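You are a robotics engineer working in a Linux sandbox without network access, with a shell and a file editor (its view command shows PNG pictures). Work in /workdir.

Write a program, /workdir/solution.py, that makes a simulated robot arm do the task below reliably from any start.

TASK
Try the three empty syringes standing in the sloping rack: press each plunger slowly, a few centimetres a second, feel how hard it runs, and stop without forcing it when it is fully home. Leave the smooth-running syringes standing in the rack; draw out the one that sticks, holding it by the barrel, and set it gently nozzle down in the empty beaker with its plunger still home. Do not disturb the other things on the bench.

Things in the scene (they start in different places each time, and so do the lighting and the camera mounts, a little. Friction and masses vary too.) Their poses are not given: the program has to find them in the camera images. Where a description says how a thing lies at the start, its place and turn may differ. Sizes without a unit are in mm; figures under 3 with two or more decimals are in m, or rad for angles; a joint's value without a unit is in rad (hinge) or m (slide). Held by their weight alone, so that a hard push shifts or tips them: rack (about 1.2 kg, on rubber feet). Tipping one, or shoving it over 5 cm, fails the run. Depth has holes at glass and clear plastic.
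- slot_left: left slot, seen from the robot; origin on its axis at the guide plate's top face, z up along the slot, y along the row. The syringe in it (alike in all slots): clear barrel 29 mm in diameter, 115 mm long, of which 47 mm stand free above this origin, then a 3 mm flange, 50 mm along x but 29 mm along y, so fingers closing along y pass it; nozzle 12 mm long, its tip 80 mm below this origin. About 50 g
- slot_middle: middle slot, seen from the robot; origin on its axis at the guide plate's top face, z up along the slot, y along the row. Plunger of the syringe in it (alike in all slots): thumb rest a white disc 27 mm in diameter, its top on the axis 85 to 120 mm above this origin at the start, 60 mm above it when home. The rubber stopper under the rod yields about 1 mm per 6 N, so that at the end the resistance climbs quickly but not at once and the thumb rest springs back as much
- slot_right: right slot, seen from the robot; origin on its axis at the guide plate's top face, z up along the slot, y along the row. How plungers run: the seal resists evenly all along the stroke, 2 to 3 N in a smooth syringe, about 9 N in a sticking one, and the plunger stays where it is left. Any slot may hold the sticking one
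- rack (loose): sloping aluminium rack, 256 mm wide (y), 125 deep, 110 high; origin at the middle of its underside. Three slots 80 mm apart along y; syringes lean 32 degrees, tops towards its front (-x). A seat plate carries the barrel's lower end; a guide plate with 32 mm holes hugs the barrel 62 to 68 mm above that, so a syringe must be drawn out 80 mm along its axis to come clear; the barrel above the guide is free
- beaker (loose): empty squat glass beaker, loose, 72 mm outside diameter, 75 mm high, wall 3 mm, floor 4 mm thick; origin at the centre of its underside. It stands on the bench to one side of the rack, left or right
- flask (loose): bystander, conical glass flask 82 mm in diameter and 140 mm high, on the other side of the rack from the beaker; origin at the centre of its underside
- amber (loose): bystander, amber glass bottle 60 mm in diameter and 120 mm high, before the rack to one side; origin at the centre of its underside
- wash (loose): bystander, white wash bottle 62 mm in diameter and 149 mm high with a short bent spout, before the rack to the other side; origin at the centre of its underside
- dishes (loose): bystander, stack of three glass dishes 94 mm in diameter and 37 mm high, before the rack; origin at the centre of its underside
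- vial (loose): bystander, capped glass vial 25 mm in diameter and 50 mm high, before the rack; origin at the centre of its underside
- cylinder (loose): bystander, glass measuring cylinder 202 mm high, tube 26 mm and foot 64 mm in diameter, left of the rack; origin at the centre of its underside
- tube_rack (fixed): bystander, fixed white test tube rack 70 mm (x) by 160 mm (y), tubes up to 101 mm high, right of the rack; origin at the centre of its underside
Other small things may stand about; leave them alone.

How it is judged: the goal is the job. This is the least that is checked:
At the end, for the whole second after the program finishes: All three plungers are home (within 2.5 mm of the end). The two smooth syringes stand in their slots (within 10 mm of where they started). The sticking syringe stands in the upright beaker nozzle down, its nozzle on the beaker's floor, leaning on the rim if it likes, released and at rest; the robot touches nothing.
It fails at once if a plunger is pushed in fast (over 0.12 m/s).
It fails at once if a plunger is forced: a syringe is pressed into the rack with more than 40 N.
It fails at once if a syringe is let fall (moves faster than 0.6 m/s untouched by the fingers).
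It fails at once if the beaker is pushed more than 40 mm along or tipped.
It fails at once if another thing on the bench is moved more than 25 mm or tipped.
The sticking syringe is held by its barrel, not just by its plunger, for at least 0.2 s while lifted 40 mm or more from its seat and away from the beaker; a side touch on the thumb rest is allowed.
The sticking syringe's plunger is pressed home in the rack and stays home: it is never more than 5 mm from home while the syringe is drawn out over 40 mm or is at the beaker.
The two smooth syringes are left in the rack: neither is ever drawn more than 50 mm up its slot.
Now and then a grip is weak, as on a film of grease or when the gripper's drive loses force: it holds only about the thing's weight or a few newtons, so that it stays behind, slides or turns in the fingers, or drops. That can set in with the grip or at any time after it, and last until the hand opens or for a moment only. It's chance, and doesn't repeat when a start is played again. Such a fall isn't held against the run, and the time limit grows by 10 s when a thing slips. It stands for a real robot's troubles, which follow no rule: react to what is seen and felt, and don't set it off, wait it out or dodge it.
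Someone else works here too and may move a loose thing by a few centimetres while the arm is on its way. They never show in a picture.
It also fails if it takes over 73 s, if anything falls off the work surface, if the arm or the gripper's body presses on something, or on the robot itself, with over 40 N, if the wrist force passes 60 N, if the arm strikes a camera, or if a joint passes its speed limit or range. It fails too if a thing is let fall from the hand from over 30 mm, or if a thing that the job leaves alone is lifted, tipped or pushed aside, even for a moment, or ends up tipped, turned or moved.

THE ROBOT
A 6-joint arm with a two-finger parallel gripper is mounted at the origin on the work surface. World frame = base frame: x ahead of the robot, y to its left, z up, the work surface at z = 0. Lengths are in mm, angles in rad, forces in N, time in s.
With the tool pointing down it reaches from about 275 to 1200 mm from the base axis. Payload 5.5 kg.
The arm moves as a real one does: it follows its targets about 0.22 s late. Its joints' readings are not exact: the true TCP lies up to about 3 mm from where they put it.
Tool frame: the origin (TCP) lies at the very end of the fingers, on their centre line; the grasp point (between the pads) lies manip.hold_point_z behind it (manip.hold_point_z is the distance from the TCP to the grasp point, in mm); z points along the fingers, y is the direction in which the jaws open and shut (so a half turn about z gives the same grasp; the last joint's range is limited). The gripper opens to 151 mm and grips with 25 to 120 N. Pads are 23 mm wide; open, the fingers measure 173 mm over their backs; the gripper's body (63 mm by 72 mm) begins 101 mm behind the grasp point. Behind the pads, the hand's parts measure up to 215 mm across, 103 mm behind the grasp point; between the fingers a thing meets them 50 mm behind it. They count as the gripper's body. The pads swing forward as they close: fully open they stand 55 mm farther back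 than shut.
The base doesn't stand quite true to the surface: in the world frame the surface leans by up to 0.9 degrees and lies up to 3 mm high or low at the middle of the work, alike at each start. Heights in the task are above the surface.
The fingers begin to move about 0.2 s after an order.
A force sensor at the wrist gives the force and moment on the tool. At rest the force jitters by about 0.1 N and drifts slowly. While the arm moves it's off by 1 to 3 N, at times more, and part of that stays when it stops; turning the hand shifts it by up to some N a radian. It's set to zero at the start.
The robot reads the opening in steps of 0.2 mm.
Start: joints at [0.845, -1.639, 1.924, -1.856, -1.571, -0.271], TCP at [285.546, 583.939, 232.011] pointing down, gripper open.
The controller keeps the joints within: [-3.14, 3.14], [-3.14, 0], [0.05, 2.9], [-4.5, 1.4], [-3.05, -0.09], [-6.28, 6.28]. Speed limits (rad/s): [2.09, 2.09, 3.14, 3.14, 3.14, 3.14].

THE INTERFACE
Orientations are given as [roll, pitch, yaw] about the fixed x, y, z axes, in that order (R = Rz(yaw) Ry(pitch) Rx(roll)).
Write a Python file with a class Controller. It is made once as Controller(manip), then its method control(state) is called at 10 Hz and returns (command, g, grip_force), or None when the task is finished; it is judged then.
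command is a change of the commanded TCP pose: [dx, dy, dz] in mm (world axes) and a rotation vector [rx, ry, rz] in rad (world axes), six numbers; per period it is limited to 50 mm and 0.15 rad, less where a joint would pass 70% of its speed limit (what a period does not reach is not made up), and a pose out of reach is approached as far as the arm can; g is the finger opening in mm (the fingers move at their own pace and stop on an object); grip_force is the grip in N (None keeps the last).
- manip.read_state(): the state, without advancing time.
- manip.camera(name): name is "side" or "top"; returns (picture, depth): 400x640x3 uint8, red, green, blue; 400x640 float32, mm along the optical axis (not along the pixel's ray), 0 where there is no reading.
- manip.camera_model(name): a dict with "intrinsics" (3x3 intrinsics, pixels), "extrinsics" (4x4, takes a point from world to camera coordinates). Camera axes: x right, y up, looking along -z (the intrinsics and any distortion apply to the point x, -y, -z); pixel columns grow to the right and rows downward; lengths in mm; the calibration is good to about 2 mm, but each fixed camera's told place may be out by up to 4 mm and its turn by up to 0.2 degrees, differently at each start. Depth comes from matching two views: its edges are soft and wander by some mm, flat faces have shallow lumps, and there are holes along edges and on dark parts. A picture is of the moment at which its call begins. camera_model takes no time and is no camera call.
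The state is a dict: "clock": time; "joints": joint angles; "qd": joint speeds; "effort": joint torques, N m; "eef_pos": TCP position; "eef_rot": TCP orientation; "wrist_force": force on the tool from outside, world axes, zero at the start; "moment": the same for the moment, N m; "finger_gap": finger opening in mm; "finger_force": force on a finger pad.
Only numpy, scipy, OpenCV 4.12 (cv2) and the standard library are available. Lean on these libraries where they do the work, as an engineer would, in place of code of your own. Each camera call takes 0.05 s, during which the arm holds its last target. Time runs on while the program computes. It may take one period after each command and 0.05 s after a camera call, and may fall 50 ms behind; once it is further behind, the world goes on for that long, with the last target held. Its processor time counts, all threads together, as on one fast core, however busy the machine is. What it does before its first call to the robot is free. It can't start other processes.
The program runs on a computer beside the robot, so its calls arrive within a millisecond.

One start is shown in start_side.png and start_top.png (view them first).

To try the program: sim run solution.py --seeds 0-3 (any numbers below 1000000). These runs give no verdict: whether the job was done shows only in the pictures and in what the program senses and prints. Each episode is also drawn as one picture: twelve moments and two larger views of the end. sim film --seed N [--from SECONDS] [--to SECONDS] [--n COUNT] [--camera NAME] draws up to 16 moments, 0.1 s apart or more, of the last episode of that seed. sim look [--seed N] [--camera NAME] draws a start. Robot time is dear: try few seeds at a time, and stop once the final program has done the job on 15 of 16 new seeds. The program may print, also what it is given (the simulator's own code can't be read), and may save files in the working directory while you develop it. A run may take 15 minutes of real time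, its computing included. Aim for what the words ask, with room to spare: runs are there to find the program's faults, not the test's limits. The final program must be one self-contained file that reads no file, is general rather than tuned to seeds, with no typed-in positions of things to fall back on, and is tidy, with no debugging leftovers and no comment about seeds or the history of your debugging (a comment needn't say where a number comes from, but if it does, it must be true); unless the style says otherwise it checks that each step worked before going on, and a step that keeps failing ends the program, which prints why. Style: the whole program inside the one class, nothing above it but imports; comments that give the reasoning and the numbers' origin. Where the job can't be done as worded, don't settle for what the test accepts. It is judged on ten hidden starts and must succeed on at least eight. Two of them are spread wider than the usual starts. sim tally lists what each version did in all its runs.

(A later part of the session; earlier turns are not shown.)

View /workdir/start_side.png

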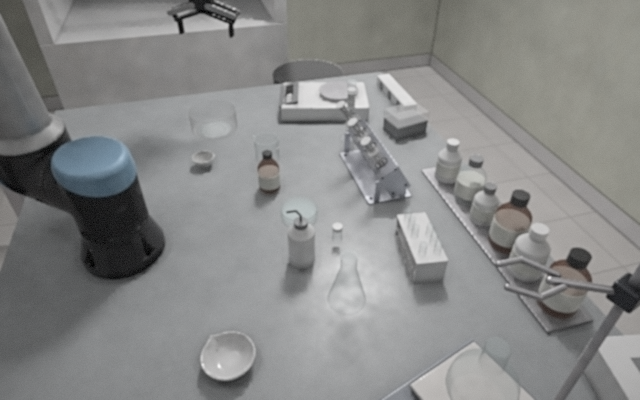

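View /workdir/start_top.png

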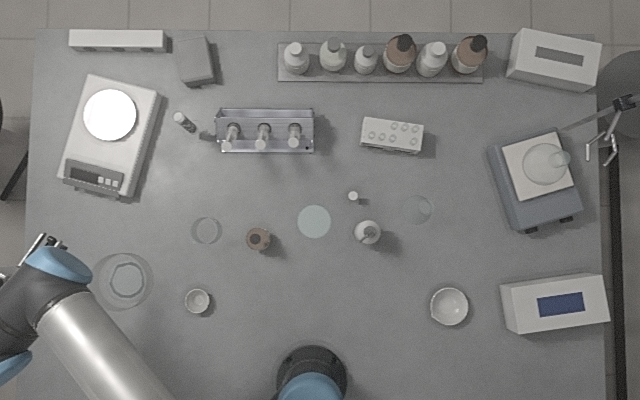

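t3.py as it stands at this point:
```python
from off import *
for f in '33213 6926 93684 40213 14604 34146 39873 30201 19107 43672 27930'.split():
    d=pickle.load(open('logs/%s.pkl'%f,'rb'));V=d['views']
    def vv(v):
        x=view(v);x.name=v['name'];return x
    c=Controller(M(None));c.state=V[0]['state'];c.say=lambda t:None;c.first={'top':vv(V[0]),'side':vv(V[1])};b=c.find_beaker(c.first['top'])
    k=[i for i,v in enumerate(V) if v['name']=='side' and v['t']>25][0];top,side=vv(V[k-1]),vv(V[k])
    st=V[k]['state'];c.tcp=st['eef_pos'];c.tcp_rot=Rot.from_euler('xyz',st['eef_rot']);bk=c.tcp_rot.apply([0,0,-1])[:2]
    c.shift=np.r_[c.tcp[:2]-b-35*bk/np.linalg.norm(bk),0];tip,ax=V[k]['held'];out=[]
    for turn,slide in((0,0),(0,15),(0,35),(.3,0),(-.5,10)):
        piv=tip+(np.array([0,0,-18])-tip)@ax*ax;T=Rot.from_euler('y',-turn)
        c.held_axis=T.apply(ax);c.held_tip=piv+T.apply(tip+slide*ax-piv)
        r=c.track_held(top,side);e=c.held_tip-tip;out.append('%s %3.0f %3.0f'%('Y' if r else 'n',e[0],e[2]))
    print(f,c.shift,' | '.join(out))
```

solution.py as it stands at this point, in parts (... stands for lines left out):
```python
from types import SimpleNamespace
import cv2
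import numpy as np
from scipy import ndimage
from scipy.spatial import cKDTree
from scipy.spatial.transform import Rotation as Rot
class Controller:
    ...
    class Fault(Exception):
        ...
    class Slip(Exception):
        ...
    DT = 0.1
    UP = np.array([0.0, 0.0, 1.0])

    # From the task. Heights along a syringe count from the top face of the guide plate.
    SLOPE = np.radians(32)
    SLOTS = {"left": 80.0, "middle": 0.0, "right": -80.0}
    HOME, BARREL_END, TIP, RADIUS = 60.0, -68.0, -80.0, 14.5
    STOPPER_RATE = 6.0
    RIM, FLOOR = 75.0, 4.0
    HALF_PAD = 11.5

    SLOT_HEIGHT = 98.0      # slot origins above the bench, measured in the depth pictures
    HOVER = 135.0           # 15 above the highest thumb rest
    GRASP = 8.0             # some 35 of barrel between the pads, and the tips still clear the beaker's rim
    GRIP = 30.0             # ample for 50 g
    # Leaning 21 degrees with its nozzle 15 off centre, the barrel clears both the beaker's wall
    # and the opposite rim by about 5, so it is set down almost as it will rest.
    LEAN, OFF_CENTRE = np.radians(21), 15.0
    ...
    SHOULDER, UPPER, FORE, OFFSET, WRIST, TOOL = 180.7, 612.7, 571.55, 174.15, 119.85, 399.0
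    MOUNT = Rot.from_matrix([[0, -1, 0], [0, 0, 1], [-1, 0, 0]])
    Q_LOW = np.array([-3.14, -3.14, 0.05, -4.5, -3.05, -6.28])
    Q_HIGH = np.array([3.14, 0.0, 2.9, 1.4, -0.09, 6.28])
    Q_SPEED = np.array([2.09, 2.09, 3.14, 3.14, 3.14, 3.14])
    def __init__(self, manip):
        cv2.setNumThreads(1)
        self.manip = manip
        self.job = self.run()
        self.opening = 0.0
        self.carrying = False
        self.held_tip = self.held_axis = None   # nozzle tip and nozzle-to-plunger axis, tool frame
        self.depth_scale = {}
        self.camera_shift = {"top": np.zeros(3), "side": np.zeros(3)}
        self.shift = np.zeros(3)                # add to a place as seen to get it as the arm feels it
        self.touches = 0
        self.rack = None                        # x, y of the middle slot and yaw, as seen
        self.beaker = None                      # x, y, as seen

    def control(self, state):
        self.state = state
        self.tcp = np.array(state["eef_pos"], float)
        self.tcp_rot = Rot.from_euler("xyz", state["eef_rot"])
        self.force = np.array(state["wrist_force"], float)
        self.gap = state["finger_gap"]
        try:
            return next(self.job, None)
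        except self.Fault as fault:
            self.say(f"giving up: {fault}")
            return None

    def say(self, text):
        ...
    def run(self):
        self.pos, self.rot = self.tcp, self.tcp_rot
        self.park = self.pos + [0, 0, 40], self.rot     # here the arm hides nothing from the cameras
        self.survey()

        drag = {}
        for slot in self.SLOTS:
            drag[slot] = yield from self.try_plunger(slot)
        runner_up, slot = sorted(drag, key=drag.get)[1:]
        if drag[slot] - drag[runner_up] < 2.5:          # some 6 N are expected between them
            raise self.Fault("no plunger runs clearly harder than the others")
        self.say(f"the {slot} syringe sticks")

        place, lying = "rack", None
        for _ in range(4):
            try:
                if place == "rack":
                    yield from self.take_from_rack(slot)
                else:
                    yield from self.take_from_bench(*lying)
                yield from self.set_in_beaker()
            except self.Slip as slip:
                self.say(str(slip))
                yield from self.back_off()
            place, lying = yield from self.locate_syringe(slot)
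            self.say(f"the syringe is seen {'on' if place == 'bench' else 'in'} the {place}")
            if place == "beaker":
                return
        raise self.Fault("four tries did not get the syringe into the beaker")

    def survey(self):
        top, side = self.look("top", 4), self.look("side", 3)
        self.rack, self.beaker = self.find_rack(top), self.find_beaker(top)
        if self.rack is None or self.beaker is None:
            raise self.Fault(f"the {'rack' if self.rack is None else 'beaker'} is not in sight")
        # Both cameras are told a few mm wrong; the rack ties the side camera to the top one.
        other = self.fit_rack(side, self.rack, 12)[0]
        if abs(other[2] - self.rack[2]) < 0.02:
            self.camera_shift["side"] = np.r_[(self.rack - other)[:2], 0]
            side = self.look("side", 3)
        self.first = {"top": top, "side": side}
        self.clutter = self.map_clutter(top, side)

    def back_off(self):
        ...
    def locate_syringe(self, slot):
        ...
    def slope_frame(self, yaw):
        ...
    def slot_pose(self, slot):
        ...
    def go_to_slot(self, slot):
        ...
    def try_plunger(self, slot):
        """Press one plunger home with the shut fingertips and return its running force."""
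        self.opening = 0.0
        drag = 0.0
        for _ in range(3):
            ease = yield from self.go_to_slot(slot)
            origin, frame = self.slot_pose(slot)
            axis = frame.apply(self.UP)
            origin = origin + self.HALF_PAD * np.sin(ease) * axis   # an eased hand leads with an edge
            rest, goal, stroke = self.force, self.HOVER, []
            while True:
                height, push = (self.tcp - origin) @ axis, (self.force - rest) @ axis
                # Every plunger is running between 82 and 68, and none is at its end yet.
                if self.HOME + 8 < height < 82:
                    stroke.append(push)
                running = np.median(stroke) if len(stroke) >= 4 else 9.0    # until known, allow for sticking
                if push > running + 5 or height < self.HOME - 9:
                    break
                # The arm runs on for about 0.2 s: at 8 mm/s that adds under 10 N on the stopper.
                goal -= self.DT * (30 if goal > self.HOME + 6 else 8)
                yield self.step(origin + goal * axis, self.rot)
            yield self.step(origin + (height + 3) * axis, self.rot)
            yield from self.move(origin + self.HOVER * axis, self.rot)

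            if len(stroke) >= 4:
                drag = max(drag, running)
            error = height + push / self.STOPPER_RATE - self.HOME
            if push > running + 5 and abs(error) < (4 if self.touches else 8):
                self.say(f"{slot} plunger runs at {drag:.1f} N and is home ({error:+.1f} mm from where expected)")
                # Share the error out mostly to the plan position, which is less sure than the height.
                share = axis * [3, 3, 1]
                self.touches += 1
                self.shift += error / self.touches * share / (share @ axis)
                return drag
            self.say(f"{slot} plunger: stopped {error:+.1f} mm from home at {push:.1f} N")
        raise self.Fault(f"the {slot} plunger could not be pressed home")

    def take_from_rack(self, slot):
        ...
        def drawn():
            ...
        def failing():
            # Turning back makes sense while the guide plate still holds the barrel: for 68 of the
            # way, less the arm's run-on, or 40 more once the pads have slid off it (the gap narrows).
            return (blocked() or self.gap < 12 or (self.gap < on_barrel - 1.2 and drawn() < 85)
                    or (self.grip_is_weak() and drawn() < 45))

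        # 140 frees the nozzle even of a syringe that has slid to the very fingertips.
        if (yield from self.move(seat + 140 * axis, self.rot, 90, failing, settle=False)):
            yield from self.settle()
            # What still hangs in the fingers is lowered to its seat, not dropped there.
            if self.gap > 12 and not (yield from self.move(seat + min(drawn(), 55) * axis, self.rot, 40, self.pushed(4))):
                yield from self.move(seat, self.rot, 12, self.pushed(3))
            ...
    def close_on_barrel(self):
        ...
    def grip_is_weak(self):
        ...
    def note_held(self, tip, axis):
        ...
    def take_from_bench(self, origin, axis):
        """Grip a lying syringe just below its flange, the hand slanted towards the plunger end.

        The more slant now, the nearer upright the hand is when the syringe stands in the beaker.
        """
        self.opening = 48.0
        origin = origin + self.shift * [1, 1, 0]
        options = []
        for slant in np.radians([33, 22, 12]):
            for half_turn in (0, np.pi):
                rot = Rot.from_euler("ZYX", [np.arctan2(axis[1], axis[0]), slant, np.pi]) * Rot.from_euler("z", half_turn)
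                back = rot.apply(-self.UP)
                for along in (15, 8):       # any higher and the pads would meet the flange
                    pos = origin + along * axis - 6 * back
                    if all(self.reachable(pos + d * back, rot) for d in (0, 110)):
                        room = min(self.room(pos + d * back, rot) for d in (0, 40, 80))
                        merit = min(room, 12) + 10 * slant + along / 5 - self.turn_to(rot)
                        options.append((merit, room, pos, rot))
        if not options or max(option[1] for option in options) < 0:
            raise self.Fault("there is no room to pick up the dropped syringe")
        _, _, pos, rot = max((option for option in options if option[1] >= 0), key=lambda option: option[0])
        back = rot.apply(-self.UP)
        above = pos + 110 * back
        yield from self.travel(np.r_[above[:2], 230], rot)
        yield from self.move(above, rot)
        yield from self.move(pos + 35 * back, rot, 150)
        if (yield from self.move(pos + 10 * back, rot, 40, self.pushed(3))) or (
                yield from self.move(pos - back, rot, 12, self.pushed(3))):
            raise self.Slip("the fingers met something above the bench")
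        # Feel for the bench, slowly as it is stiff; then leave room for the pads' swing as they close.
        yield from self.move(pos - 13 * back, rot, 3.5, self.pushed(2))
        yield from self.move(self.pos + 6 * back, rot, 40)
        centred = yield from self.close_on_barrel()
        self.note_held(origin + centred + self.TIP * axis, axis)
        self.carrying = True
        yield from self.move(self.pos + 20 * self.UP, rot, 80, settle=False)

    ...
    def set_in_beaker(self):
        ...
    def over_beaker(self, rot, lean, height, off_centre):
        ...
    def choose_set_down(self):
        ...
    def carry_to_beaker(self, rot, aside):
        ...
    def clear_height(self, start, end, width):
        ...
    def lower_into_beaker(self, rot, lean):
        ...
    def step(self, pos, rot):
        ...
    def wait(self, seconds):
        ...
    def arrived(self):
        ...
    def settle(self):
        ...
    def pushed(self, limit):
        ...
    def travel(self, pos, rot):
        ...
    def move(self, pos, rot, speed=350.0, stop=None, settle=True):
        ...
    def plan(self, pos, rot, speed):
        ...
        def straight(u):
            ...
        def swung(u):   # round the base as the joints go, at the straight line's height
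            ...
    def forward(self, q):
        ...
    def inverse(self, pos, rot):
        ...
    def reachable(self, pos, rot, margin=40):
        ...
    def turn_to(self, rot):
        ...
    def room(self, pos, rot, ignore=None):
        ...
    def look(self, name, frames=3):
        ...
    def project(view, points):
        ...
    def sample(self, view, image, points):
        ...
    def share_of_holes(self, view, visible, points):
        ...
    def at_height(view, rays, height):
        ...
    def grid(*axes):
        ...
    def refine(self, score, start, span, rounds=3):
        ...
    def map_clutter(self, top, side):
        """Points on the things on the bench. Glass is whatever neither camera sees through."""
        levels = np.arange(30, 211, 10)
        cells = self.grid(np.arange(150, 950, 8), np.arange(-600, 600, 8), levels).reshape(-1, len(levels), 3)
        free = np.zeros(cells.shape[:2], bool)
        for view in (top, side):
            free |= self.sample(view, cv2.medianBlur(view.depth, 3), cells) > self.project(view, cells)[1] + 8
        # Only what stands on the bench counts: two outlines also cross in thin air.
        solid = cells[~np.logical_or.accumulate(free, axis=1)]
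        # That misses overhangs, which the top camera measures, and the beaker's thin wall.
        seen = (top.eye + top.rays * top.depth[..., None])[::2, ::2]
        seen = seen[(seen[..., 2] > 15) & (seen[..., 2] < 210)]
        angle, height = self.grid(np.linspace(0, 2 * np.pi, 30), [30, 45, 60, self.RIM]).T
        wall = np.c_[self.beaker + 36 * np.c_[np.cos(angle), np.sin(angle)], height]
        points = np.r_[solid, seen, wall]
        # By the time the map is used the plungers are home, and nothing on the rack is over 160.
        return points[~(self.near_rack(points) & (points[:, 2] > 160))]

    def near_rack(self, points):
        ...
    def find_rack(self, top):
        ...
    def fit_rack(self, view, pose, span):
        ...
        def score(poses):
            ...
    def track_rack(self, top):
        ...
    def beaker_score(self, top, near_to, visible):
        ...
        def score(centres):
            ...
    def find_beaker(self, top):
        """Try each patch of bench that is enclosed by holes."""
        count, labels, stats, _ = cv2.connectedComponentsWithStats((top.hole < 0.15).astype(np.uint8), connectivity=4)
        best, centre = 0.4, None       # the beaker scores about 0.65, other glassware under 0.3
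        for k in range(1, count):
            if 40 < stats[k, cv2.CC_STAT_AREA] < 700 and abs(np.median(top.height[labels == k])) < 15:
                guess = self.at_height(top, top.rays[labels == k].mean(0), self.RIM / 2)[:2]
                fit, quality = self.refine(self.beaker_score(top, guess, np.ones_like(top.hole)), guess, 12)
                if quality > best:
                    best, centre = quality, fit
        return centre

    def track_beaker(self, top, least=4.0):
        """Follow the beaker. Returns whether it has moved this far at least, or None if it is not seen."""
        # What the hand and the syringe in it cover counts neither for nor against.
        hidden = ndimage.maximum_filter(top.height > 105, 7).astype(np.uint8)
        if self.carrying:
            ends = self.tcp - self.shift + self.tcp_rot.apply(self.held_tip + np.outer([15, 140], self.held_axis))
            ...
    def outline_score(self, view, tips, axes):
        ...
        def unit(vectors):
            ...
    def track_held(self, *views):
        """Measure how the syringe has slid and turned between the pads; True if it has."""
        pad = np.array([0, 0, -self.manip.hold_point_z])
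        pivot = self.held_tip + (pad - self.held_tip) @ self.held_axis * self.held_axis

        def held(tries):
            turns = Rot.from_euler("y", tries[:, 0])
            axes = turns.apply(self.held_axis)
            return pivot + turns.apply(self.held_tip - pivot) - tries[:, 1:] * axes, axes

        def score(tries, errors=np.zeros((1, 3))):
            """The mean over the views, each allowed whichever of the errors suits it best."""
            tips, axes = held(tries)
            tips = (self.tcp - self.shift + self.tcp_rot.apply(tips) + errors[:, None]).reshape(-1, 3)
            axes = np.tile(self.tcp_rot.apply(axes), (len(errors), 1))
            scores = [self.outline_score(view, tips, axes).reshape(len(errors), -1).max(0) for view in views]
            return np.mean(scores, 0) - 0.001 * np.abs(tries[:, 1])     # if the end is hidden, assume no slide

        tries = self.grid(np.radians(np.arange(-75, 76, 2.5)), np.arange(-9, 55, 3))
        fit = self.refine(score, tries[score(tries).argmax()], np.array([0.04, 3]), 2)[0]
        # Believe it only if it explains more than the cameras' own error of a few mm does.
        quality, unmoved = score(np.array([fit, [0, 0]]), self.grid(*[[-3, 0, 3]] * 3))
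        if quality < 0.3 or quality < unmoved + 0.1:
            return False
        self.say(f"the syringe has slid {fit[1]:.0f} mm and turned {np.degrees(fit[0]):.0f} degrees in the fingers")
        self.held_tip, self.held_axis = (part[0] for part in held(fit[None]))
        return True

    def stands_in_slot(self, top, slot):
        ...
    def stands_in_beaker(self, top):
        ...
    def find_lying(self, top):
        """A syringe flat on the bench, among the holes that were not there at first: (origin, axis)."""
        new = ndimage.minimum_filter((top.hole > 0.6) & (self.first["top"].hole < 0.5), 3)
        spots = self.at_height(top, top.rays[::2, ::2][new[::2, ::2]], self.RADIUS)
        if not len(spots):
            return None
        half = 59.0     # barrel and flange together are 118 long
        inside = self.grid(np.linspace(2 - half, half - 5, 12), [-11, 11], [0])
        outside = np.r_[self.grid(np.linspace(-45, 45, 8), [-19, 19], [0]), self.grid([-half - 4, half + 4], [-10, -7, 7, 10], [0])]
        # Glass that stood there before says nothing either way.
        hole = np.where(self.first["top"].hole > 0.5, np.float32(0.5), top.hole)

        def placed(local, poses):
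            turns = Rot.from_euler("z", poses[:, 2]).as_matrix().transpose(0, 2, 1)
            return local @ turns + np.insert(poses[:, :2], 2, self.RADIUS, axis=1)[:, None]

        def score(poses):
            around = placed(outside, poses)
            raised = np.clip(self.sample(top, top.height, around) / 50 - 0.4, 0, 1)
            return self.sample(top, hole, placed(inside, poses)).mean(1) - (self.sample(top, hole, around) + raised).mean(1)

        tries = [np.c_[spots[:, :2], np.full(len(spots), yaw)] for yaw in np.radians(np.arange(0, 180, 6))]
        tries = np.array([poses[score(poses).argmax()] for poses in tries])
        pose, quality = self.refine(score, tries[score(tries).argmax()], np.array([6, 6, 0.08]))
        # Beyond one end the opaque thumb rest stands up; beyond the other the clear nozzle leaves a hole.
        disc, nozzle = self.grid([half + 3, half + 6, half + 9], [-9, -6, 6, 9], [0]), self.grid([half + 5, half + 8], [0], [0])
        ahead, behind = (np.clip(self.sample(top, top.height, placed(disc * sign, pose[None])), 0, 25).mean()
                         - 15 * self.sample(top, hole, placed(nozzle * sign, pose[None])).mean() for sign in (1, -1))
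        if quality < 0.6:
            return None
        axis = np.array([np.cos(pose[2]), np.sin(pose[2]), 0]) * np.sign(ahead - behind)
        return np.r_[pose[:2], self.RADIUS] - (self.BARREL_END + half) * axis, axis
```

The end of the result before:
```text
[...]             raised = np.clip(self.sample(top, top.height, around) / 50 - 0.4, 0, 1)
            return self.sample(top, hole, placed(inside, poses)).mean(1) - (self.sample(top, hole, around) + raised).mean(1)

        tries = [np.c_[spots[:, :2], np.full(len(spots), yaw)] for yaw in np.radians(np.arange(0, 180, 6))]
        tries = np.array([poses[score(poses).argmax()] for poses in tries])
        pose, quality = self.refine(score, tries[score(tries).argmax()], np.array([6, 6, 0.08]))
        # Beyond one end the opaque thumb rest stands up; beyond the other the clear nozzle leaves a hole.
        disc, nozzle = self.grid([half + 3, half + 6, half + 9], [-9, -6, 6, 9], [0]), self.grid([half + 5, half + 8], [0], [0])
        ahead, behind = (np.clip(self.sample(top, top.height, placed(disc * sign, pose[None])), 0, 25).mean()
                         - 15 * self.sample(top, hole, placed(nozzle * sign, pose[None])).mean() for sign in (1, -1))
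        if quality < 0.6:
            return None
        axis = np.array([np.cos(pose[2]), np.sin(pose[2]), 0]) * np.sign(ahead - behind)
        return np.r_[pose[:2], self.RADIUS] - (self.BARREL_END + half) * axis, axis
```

```bash
cd /workdir; python3 - <<'E'
s=open('solution.py').read()
def rep(a,b):
    global s
    assert s.count(a)==1,a
    s=s.replace(a,b)
def between(a,b,new):
    global s
    i=s.index(a);j=s.index(b,i);s=s[:i]+new+s[j:]
rep("- 0.001 * np.abs(tries[:, 1])    ","- 0.0005 * np.abs(tries[:, 1])   ")
rep('''        if quality < 0.3 or quality < unmoved + 0.1:
            return False
''','''        tip, axis = (part[0] for part in held(fit[None]))
        if quality < 0.3 or quality < unmoved + 0.03 or np.linalg.norm(tip - self.held_tip) < 7:
            return False
''')
rep("self.held_tip, self.held_axis = (part[0] for part in held(fit[None]))","self.held_tip, self.held_axis = tip, axis")
between("        self.opening = 0.0\n        self.carrying = False","    def control",'''        self.state = self.tcp = self.tcp_rot = self.force = self.gap = None     # the latest readings
        self.pos = self.rot = None              # the commanded TCP pose
        self.park = None                        # a pose in which the arm does not hide the work
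        self.opening = 0.0
        self.carrying = False
        self.held_tip = self.held_axis = None   # nozzle tip and nozzle-to-plunger axis, tool frame
        self.depth_scale = {}
        self.camera_shift = {"top": np.zeros(3), "side": np.zeros(3)}
        self.first = {}                         # each camera's view before anything was touched
        self.shift = np.zeros(3)                # add to a place as seen to get it as the arm feels it
        self.touches = 0                        # how many plunger stops have gone into that
        self.rack = None                        # x, y of the middle slot and yaw, as seen
        self.beaker = None                      # x, y, as seen
        self.clutter = None                     # points on all that stands on the bench, as seen

''')
rep("self.rot     # here the arm hides nothing from the cameras","self.rot")
rep('''        self.rack, self.beaker = self.find_rack(top), self.find_beaker(top)
        if self.rack is None or self.beaker is None:
            raise self.Fault(f"the {'rack' if self.rack is None else 'beaker'} is not in sight")
''','''        self.rack = self.find_rack(top)
        if self.rack is None:
            raise self.Fault("the rack is not in sight")
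''')
rep('''        self.clutter = self.map_clutter(top, side)
''','''        self.clutter = self.map_clutter(top, side)
        self.find_beaker(top)
''')
rep('''        self.say(f"the {slot} syringe sticks")
''','''        self.say(f"the {slot} syringe sticks")
        # If the arm hid the beaker at the start, it is out of the way now.
        if self.beaker is None and not self.find_beaker(self.look("top", 4)):
            raise self.Fault("the beaker is not in sight")
''')
rep("which the top camera measures, and the beaker's thin wall.","which the top camera measures.")
between("        angle, height = self.grid(np.linspace(0, 2 * np.pi, 30)","        # By the time the map","        points = np.r_[solid, seen]\n")
rep('"""Try each patch of bench that is enclosed by holes."""','"""Try each patch of bench that is enclosed by holes; returns whether one is the beaker."""')
rep('''                    best, centre = quality, fit
        return centre
''','''                    best, centre = quality, fit
        if centre is None:
            return False
        self.beaker = centre
        # Its wall is too thin to show in the clutter map by itself.
        angle, height = self.grid(np.linspace(0, 2 * np.pi, 30), [30, 45, 60, self.RIM]).T
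        self.clutter = np.r_[self.clutter, np.c_[centre + 36 * np.c_[np.cos(angle), np.sin(angle)], height]]
        return True
''')
rep('''            if self.gap > 12 and not (yield from self.move(seat + min(drawn(), 55) * axis, self.rot, 40, self.pushed(4))):
''','''            near_seat = seat + min(drawn(), 55) * axis
            if self.gap > 12 and not (yield from self.move(near_seat, self.rot, 40, self.pushed(4))):
''')
rep('''                rot = Rot.from_euler("ZYX", [np.arctan2(axis[1], axis[0]), slant, np.pi]) * Rot.from_euler("z", half_turn)
''','''                rot = (Rot.from_euler("ZYX", [np.arctan2(axis[1], axis[0]), slant, np.pi])
                       * Rot.from_euler("z", half_turn))
''')
rep("[-19, 19], [0]), self.grid(","[-19, 19], [0]),\n                        self.grid(")
rep('''            return self.sample(top, hole, placed(inside, poses)).mean(1) - (self.sample(top, hole, around) + raised).mean(1)
''','''            return (self.sample(top, hole, placed(inside, poses)).mean(1)
                    - (self.sample(top, hole, around) + raised).mean(1))
''')
rep('''        disc, nozzle = self.grid([half + 3, half + 6, half + 9], [-9, -6, 6, 9], [0]), self.grid([half + 5, half + 8], [0], [0])
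''','''        disc = self.grid([half + 3, half + 6, half + 9], [-9, -6, 6, 9], [0])
        nozzle = self.grid([half + 5, half + 8], [0], [0])
''')
rep('''        if quality < 0.6:
            return None
''','')
rep('''np.array([6, 6, 0.08]))
''','''np.array([6, 6, 0.08]))
        if quality < 0.6:       # lying free it scores about 0.9
            return None
''')
rep("SLOT_HEIGHT = 98.0      # slot","SLOT_HEIGHT = 98.0      # slot")
rep("    STOPPER_RATE = 6.0\n","    STOPPER_RATE = 6.0      # N per mm\n")
rep("    RIM, FLOOR = 75.0, 4.0\n","    RIM, FLOOR = 75.0, 4.0  # the beaker's\n")
open('solution.py','w').write(s)
E
sed -i "s/b=c.find_beaker(c.first\['top'\])/c.clutter=np.zeros((1,3));c.find_beaker(c.first['top']);b=c.beaker/" t3.py; python3 t3.py; awk 'length>120{print FNR": "length}' solution.py; sed -n 310,650p solution.py
```

```text
33213 [2.75 3.88 0.  ] n   0   0 | Y  -3  -1 | Y  -3  -1 | Y  -3  -1 | Y  -3  -1
6926 [-1.65 -0.05  0.  ] Y -11  -4 | Y -11  -4 | Y -11  -4 | Y -11  -4 | Y -11  -4
93684 [3.21 2.05 0.  ] n   0   0 | n   0 -15 | Y  -4  -3 | Y  -4  -3 | Y  -4  -3
40213 [1.1  3.34 0.  ] n   0   0 | Y  -1  -1 | Y  -1  -1 | Y  -1  -1 | Y  -1  -2
14604 [ 2.53 -3.39  0.  ] n   0   0 | n  -0 -15 | Y  -3  -4 | Y  -3  -4 | Y  -2  -4
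34146 [4.55 0.63 0.  ] n   0   0 | Y  -4  -0 | Y  -4  -0 | Y  -4  -0 | Y  -4  -1
39873 [2.27 0.47 0.  ] n   0   0 | Y   4  -2 | Y   4  -2 | Y   4  -2 | Y   4  -3
30201 [1.08 2.62 0.  ] Y -16  -4 | Y -17  -8 | Y -16  -5 | Y -16  -4 | Y -16  -4
19107 [0.5  0.07 0.  ] Y -10   1 | Y -10   1 | Y -10   1 | Y -10   1 | Y -11  18
43672 [2.19 1.27 0.  ] n   0   0 | Y   1   5 | Y   1   5 | Y  -0   5 | Y  -1   4
27930 [5.2  0.72 0.  ] n   0   0 | Y   1   0 | Y   1   0 | Y   2   0 | Y   1   1
            yield from self.wait(0.5)
            for self.opening in np.arange(36, 27, -2.0):
                yield from self.wait(self.DT)
        raise self.Slip("the grip stays weak")

    def grip_is_weak(self):
        return self.state["finger_force"] < self.GRIP / 2

    def note_held(self, tip, axis):
        self.held_tip = self.rot.inv().apply(tip - self.pos) * [1, 0, 1]    # the jaws centre it in y
        self.held_axis = self.rot.inv().apply(axis)

    # ------------------------------------------------------------------ after a drop

    def take_from_bench(self, origin, axis):
        """Grip a lying syringe just below its flange, the hand slanted towards the plunger end.

        The more slant now, the nearer upright the hand is when the syringe stands in the beaker.
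        """
        self.opening = 48.0
        origin = origin + self.shift * [1, 1, 0]
        options = []
        for slant in np.radians([33, 22, 12]):
            for half_turn in (0, np.pi):
                rot = (Rot.from_euler("ZYX", [np.arctan2(axis[1], axis[0]), slant, np.pi])
                       * Rot.from_euler("z", half_turn))
                back = rot.apply(-self.UP)
                for along in (15, 8):       # any higher and the pads would meet the flange
                    pos = origin + along * axis - 6 * back
                    if all(self.reachable(pos + d * back, rot) for d in (0, 110)):
                        room = min(self.room(pos + d * back, rot) for d in (0, 40, 80))
                        merit = min(room, 12) + 10 * slant + along / 5 - self.turn_to(rot)
                        options.append((merit, room, pos, rot))
        if not options or max(option[1] for option in options) < 0:
            raise self.Fault("there is no room to pick up the dropped syringe")
        _, _, pos, rot = max((option for option in options if option[1] >= 0), key=lambda option: option[0])
        back = rot.apply(-self.UP)
        above = pos + 110 * back
        yield from self.travel(np.r_[above[:2], 230], rot)
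        yield from self.move(above, rot)
        yield from self.move(pos + 35 * back, rot, 150)
        if (yield from self.move(pos + 10 * back, rot, 40, self.pushed(3))) or (
                yield from self.move(pos - back, rot, 12, self.pushed(3))):
            raise self.Slip("the fingers met something above the bench")
        # Feel for the bench, slowly as it is stiff; then leave room for the pads' swing as they close.
        yield from self.move(pos - 13 * back, rot, 3.5, self.pushed(2))
        yield from self.move(self.pos + 6 * back, rot, 40)
        centred = yield from self.close_on_barrel()
        self.note_held(origin + centred + self.TIP * axis, axis)
        self.carrying = True
        yield from self.move(self.pos + 20 * self.UP, rot, 80, settle=False)

    # ------------------------------------------------------------------ at the beaker

    def set_in_beaker(self):
        rot, lean = self.choose_set_down()
        aside = 35.0
        for _ in range(6):
            yield from self.carry_to_beaker(rot, aside)
            top, side = self.look("top"), self.look("side", 2)
            shifted, moved = self.track_held(top, side), self.track_beaker(top)
            if moved is None:
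                aside += 45     # the hand may be hiding it
                if aside > 130:
                    raise self.Fault("the beaker is no longer in sight")
            elif shifted or moved:
                rot, lean = self.choose_set_down()
            elif (yield from self.lower_into_beaker(rot, lean)):
                break
        else:
            raise self.Fault("the syringe could not be lowered into the beaker")

        self.carrying = False
        for self.opening in np.arange(28, 48, 2.0):
            yield from self.wait(self.DT)
        yield from self.wait(0.4)
        # Straight back along the fingers, which thereby stay either side of the flange.
        yield from self.move(self.pos + 100 * rot.apply(-self.UP), rot, 120)
        yield from self.settle()

    def over_beaker(self, rot, lean, height, off_centre):
        """The TCP position that puts the nozzle at this height, off centre away from the lean."""
        return np.r_[self.beaker, height] + self.shift - off_centre * lean - rot.apply(self.held_tip)

    def choose_set_down(self):
        """Choose the hand's orientation at the beaker; returns it and the way the syringe leans.

        Best is a hand that leans towards the robot and a little outwards, since the top camera
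        then sees the beaker past it, provided that this is in reach and clear of other things.
        """
        turn = np.arctan2(self.held_axis[0], -self.held_axis[2])
        wanted = Rot.from_euler("z", -0.35 * np.sign(self.beaker[1])).apply([-0.4, 0, 0.92])
        best = None
        for heading in np.radians(np.arange(0, 360, 15)):
            lean = np.array([np.cos(heading), np.sin(heading), 0])
            for half_turn in (0, np.pi):
                rot = (Rot.from_euler("ZYZ", [heading, self.LEAN, half_turn])
                       * Rot.from_euler("YX", [-turn, np.pi]))
                back = rot.apply(-self.UP)
                if back[2] < 0.5 or back @ wanted < 0.6:
                    continue
                low = self.over_beaker(rot, lean, self.FLOOR, self.OFF_CENTRE)
                if self.reachable(low, rot) and self.reachable(low + 100 * back, rot):
                    merit = (min(self.room(low, rot, self.beaker), 20) / 10
                             - 4 * np.linalg.norm(back - wanted) - self.turn_to(rot))
                    if best is None or merit > best[0]:
                        best = merit, rot, lean
        if best is None:
            raise self.Fault("the beaker is out of reach")
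        return best[1:]

    def carry_to_beaker(self, rot, aside):
        """Bring the hand to a stop this far aside of the beaker, where the top camera sees past it.

        The nozzle stays 45 over whatever is below it, in case the syringe slides.
        """
        back = rot.apply(-self.UP)[:2]
        goal = np.r_[self.beaker + self.shift[:2] + aside * back / np.linalg.norm(back), 0]
        now, then = self.pos + self.rot.apply(self.held_tip), goal + rot.apply(self.held_tip)
        final = self.clear_height(then, np.r_[self.beaker, 0], 25)
        crossing = max(self.clear_height(now, then, 60), final)
        if now[2] < crossing - 10:
            yield from self.move(self.pos + (crossing - now[2]) * self.UP, self.rot)
        yield from self.move(goal + (crossing - then[2]) * self.UP, rot)
        if final < crossing:
            yield from self.move(goal + (final - then[2]) * self.UP, rot, 200)
        yield from self.settle()

    def clear_height(self, start, end, width):
        way = cKDTree(np.linspace(start[:2], end[:2], 40))
        below = self.clutter[way.query(self.clutter[:, :2], distance_upper_bound=width)[0] < width]
        # At 140 the side camera sees the nozzle apart from the beaker.
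        return max(below[:, 2].max(initial=0) + 45, 140)

    def lower_into_beaker(self, rot, lean):
        """Stand the nozzle on the floor and bring the barrel to the rim; False if it has to start over."""
        floor = self.over_beaker(rot, lean, self.FLOOR, self.OFF_CENTRE)
        # The barrel's end passes the rim in the middle, where it has most room.
        entry = self.over_beaker(rot, lean, self.RIM + 15, 4)
        if np.linalg.norm((entry - self.pos)[:2]) > 15:
            yield from self.move(np.r_[entry[:2], self.pos[2]], rot, 150)
        yield from self.move(entry, rot, 120)
        yield from self.settle()
        if self.track_beaker(self.look("top"), 8):
            return False
        # Cameras and arm leave the floor's height unsure by some mm: the last 10 go by feel.
        touched = yield from self.move(floor + 10 * self.UP, rot, 35, self.pushed(3))
        if not touched:
            # A weak grip yields before the floor is felt, so stop with the fingertips at the rim.
            lowest = min(floor[2] - 5, self.RIM + self.shift[2] + 3)
            touched = yield from self.move(np.r_[floor[:2], lowest], rot, 7, self.pushed(1.5))
        yield from self.settle()
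        height = (self.pos - floor)[2]
        self.say(f"the nozzle {'touched' if touched else 'stopped untouched'} {height:+.1f} mm from the expected floor")
        # A syringe can slide at most some 45 before it drops: a higher touch is the rim.
        if height > 48:
            yield from self.move(self.over_beaker(rot, lean, 140, 4), rot, 120)
            return False
        # The beaker slides at 0.25 N, too little for the force reading, but that is 0.1 N m at the wrist.
        hinge = np.cross(self.UP, lean)
        yield from self.move(self.pos + 1.2 * self.UP, rot)
        yield from self.wait(0.5)
        rest = self.state["moment"] @ hinge
        yield from self.move(self.pos + 8 * lean, rot, 7, lambda: self.state["moment"] @ hinge > rest + 0.05)
        return True

    # ------------------------------------------------------------------ motion

    def step(self, pos, rot):
        """The command that takes the target to this pose."""
        if self.carrying and self.gap < 12:
            self.carrying = False
            raise self.Slip("the syringe dropped from the fingers")
        change = pos - self.pos
        change *= min(1, 45 / (np.linalg.norm(change) + 1e-9))      # the limit is 50 a period
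        command = np.r_[change, (rot * self.rot.inv()).as_rotvec()]
        self.pos, self.rot = self.pos + change, rot
        return command, float(self.opening), self.GRIP

    def wait(self, seconds):
        for _ in range(round(seconds / self.DT)):
            yield self.step(self.pos, self.rot)

    def arrived(self):
        return np.abs(self.state["qd"]).max() < 0.015 and np.linalg.norm(self.tcp - self.pos) < 1

    def settle(self):
        for _ in range(12):
            if self.arrived():
                return
            yield from self.wait(self.DT)
        # The robot has cut a command short, and does not make that up: count on from where it is.
        self.pos, self.rot = self.tcp, self.tcp_rot

    def pushed(self, limit):
        """A test for the wrist force having changed by this much from now."""
        rest = self.force
        return lambda: np.linalg.norm(self.force - rest) > limit

    def travel(self, pos, rot):
        """A long move with the fingertips above the tallest thing, the 202 high cylinder."""
        if self.pos[2] < 225:
            yield from self.move(np.r_[self.pos[:2], 230], self.rot)
        yield from self.move(pos, rot)

    def move(self, pos, rot, speed=350.0, stop=None, settle=True):
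        """Move to a pose. With a stop test, halt and return True as soon as it holds."""
        poses = self.plan(pos, rot, speed)
        bumped = self.pushed(25)
        for k in range(len(poses) + (6 if stop and settle else 0)):
            if stop and stop():
                yield self.step(self.tcp, self.rot)
                return True
            if bumped():
                yield self.step(self.tcp, self.rot)
                raise self.Fault("the hand ran into something")
            if k >= len(poses) and self.arrived():
                break
            yield self.step(*poses[min(k, len(poses) - 1)])
        return False

    def plan(self, pos, rot, speed):
        """One pose per period, along a straight line where the arm can follow one."""
        pos0, rot0 = self.pos, self.rot
        q0, q1 = self.inverse(pos0, rot0), self.inverse(pos, rot)
        if q0 is None or q1 is None:
            raise self.Fault("a pose is out of reach")
        length, turn = np.linalg.norm(pos - pos0), (rot * rot0.inv()).as_rotvec()

        def straight(u):
            return pos0 + u * (pos - pos0), Rot.from_rotvec(u * turn) * rot0

        def swung(u):   # round the base as the joints go, at the straight line's height
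            point, turned = self.forward(q0 + u * (q1 - q0))
            return np.r_[point[:2], straight(u)[0][2]], turned

        marks = np.linspace(0, 1, 9)
        path = straight if all(self.reachable(*straight(u), margin=20) for u in marks[1:-1]) else swung
        joints = [self.inverse(*path(u)) for u in marks]
        if any(q is None for q in joints):
            raise self.Fault("a path is out of reach")
        # Half the joints' speed and 1 rad/s of turn keep well below where commands are cut short.
        joint_time = 8 * np.abs(np.diff(np.unwrap(joints, axis=0), axis=0) / (0.5 * self.Q_SPEED)).max()
        cruise = max(length / speed, np.linalg.norm(turn), joint_time, self.DT)
        steps, ramp = int(np.ceil(cruise / self.DT)), int(np.clip(np.ceil(length / cruise / 80), 1, 5))
        return [path(u) for u in np.cumsum(np.convolve(np.ones(steps), np.ones(ramp))) / (steps * ramp)]

    def forward(self, q):
        yaw = Rot.from_euler("z", q[0])
        wrist = yaw * Rot.from_euler("y", q[1:4].sum())
        rot = wrist * Rot.from_euler("ZY", [-q[4], q[5]]) * self.MOUNT
        reach = self.UPPER * np.exp(-1j * q[1]) + self.FORE * np.exp(-1j * (q[1] + q[2]))
        centre = yaw.apply([reach.real, self.OFFSET, self.SHOULDER + reach.imag]) - wrist.apply(self.WRIST * self.UP)
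        return centre + rot.apply(self.TOOL * self.UP), rot

    def inverse(self, pos, rot):
        """Joint angles on the start's branch (elbow up, wrist down), or None."""
        centre = pos - rot.apply(self.TOOL * self.UP)
        radius = np.hypot(*centre[:2])
        if radius <= self.OFFSET:
            return None
        q1 = np.arctan2(centre[1], centre[0]) - np.arcsin(self.OFFSET / radius)
        pitch, bend, q6 = (Rot.from_euler("z", -q1) * rot * self.MOUNT.inv()).as_euler("YZY")
        x = np.sqrt(radius ** 2 - self.OFFSET ** 2) + self.WRIST * np.sin(pitch)
        z = centre[2] - self.SHOULDER + self.WRIST * np.cos(pitch)
        cos3 = (x * x + z * z - self.UPPER ** 2 - self.FORE ** 2) / (2 * self.UPPER * self.FORE)
        if abs(cos3) >= 1:
            return None
        q3 = np.arccos(cos3)
        q2 = -np.arctan2(z, x) - np.angle(self.UPPER + self.FORE * np.exp(1j * q3))
        return np.array([q1, q2, q3, pitch - q2 - q3, -bend, np.unwrap([self.state["joints"][5], q6])[1]])

    def reachable(self, pos, rot, margin=40):
        """Within the joints' ranges, the wrist keeping a margin from the shoulder singularity."""
        q = self.inverse(pos, rot)
        radius = np.hypot(*(pos - rot.apply(self.TOOL * self.UP))[:2])
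        return (q is not None and radius > self.OFFSET + margin
                and (q > self.Q_LOW + 0.1).all() and (q < self.Q_HIGH - 0.1).all())

    def turn_to(self, rot):
        return (rot * self.rot.inv()).magnitude()

    def room(self, pos, rot, ignore=None):
        """Clearance between the clutter and the hand, opened to 48, taken as a set of spheres."""
        # Sideways, behind the TCP and radius, for pads, links, body and wrist.
        spheres = np.array([(24, 8, 12), (24, 28, 12), (24, 48, 12), (34, 72, 18), (42, 96, 20), (48, 120, 22),
                            (30, 160, 36), (0, 220, 45), (0, 300, 50), (0, 380, 60)], float)
        spheres = np.r_[spheres, spheres * [-1, 1, 1]]
        centres = pos - self.shift + rot.apply(np.c_[np.zeros(len(spheres)), spheres[:, 0], -spheres[:, 1]])
        clutter = self.clutter[np.abs(self.clutter[:, :2] - pos[:2]).max(1) < 300]
        if ignore is not None:
            clutter = clutter[np.linalg.norm(clutter[:, :2] - ignore, axis=1) > 55]
        return (cKDTree(clutter, balanced_tree=False).query(centres)[0] - spheres[:, 2]).min()

    # ------------------------------------------------------------------ vision: tools

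    def look(self, name, frames=3):
        """Average some depth frames. Holes at edges flicker; those at glass are in every frame."""
        model = self.manip.camera_model(name)
        stack = np.array([self.manip.camera(name)[1] for _ in range(frames)])
        count = (stack > 0).sum(0)
        depth = (stack.sum(0) / np.maximum(count, 1)).astype(np.float32)
        matrix = model["intrinsics"] @ np.diag([1, -1, -1]) @ model["extrinsics"][:3]
        matrix[:, 3] -= matrix[:, :3] @ self.camera_shift[name]
        eye = np.linalg.solve(matrix[:, :3], -matrix[:, 3])
        rows, cols = np.indices(depth.shape)
        rays = (np.dstack([cols, rows, np.ones_like(rows)]) @ np.linalg.inv(matrix[:, :3]).T).astype(np.float32)
        if name not in self.depth_scale:
            # Depth is out by up to 1 % at each start: scale it so that the bench lies at zero.
            height = eye[2] + rays[..., 2] * depth
            self.depth_scale[name] = float(eye[2] / (eye[2] - np.median(height[np.abs(height) < 25])))
        depth *= self.depth_scale[name]
        height = np.where(count > 0, eye[2] + rays[..., 2] * depth, 0).astype(np.float32)
        hole = cv2.GaussianBlur((count == 0).astype(np.float32), (0, 0), 0.6)
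        return SimpleNamespace(name=name, eye=eye, matrix=matrix, rays=rays, depth=depth, height=height, hole=hole)

    @staticmethod
    def project(view, points):
        seen = points @ view.matrix[:, :3].T + view.matrix[:, 3]
        return (seen[..., :2] / seen[..., 2:]).astype(np.float32), seen[..., 2]

    def sample(self, view, image, points):
        """The image's values where an (m, n, 3) array of points appears."""
        return cv2.remap(image, self.project(view, points)[0], None, cv2.INTER_LINEAR)

    def share_of_holes(self, view, visible, points):
        """For each row of points, how many of those visible are holes; a neutral 0.4 if none is."""
        holes, seen = self.sample(view, np.dstack([view.hole * visible, visible]), points).mean(1).T
        return (holes + 0.04) / (seen + 0.1)

    @staticmethod
    def at_height(view, rays, height):
        return view.eye + rays * (height - view.eye[2]) / rays[..., 2:]

    @staticmethod
    def grid(*axes):
        return np.stack(np.meshgrid(*axes, indexing="ij"), -1).reshape(-1, len(axes)).astype(float)

    def refine(self, score, start, span, rounds=3):
        """Maximise a score on ever finer grids; scores read off pixels are too rough for gradients."""
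        steps = self.grid(*[np.linspace(-1, 1, 7)] * len(start))
```

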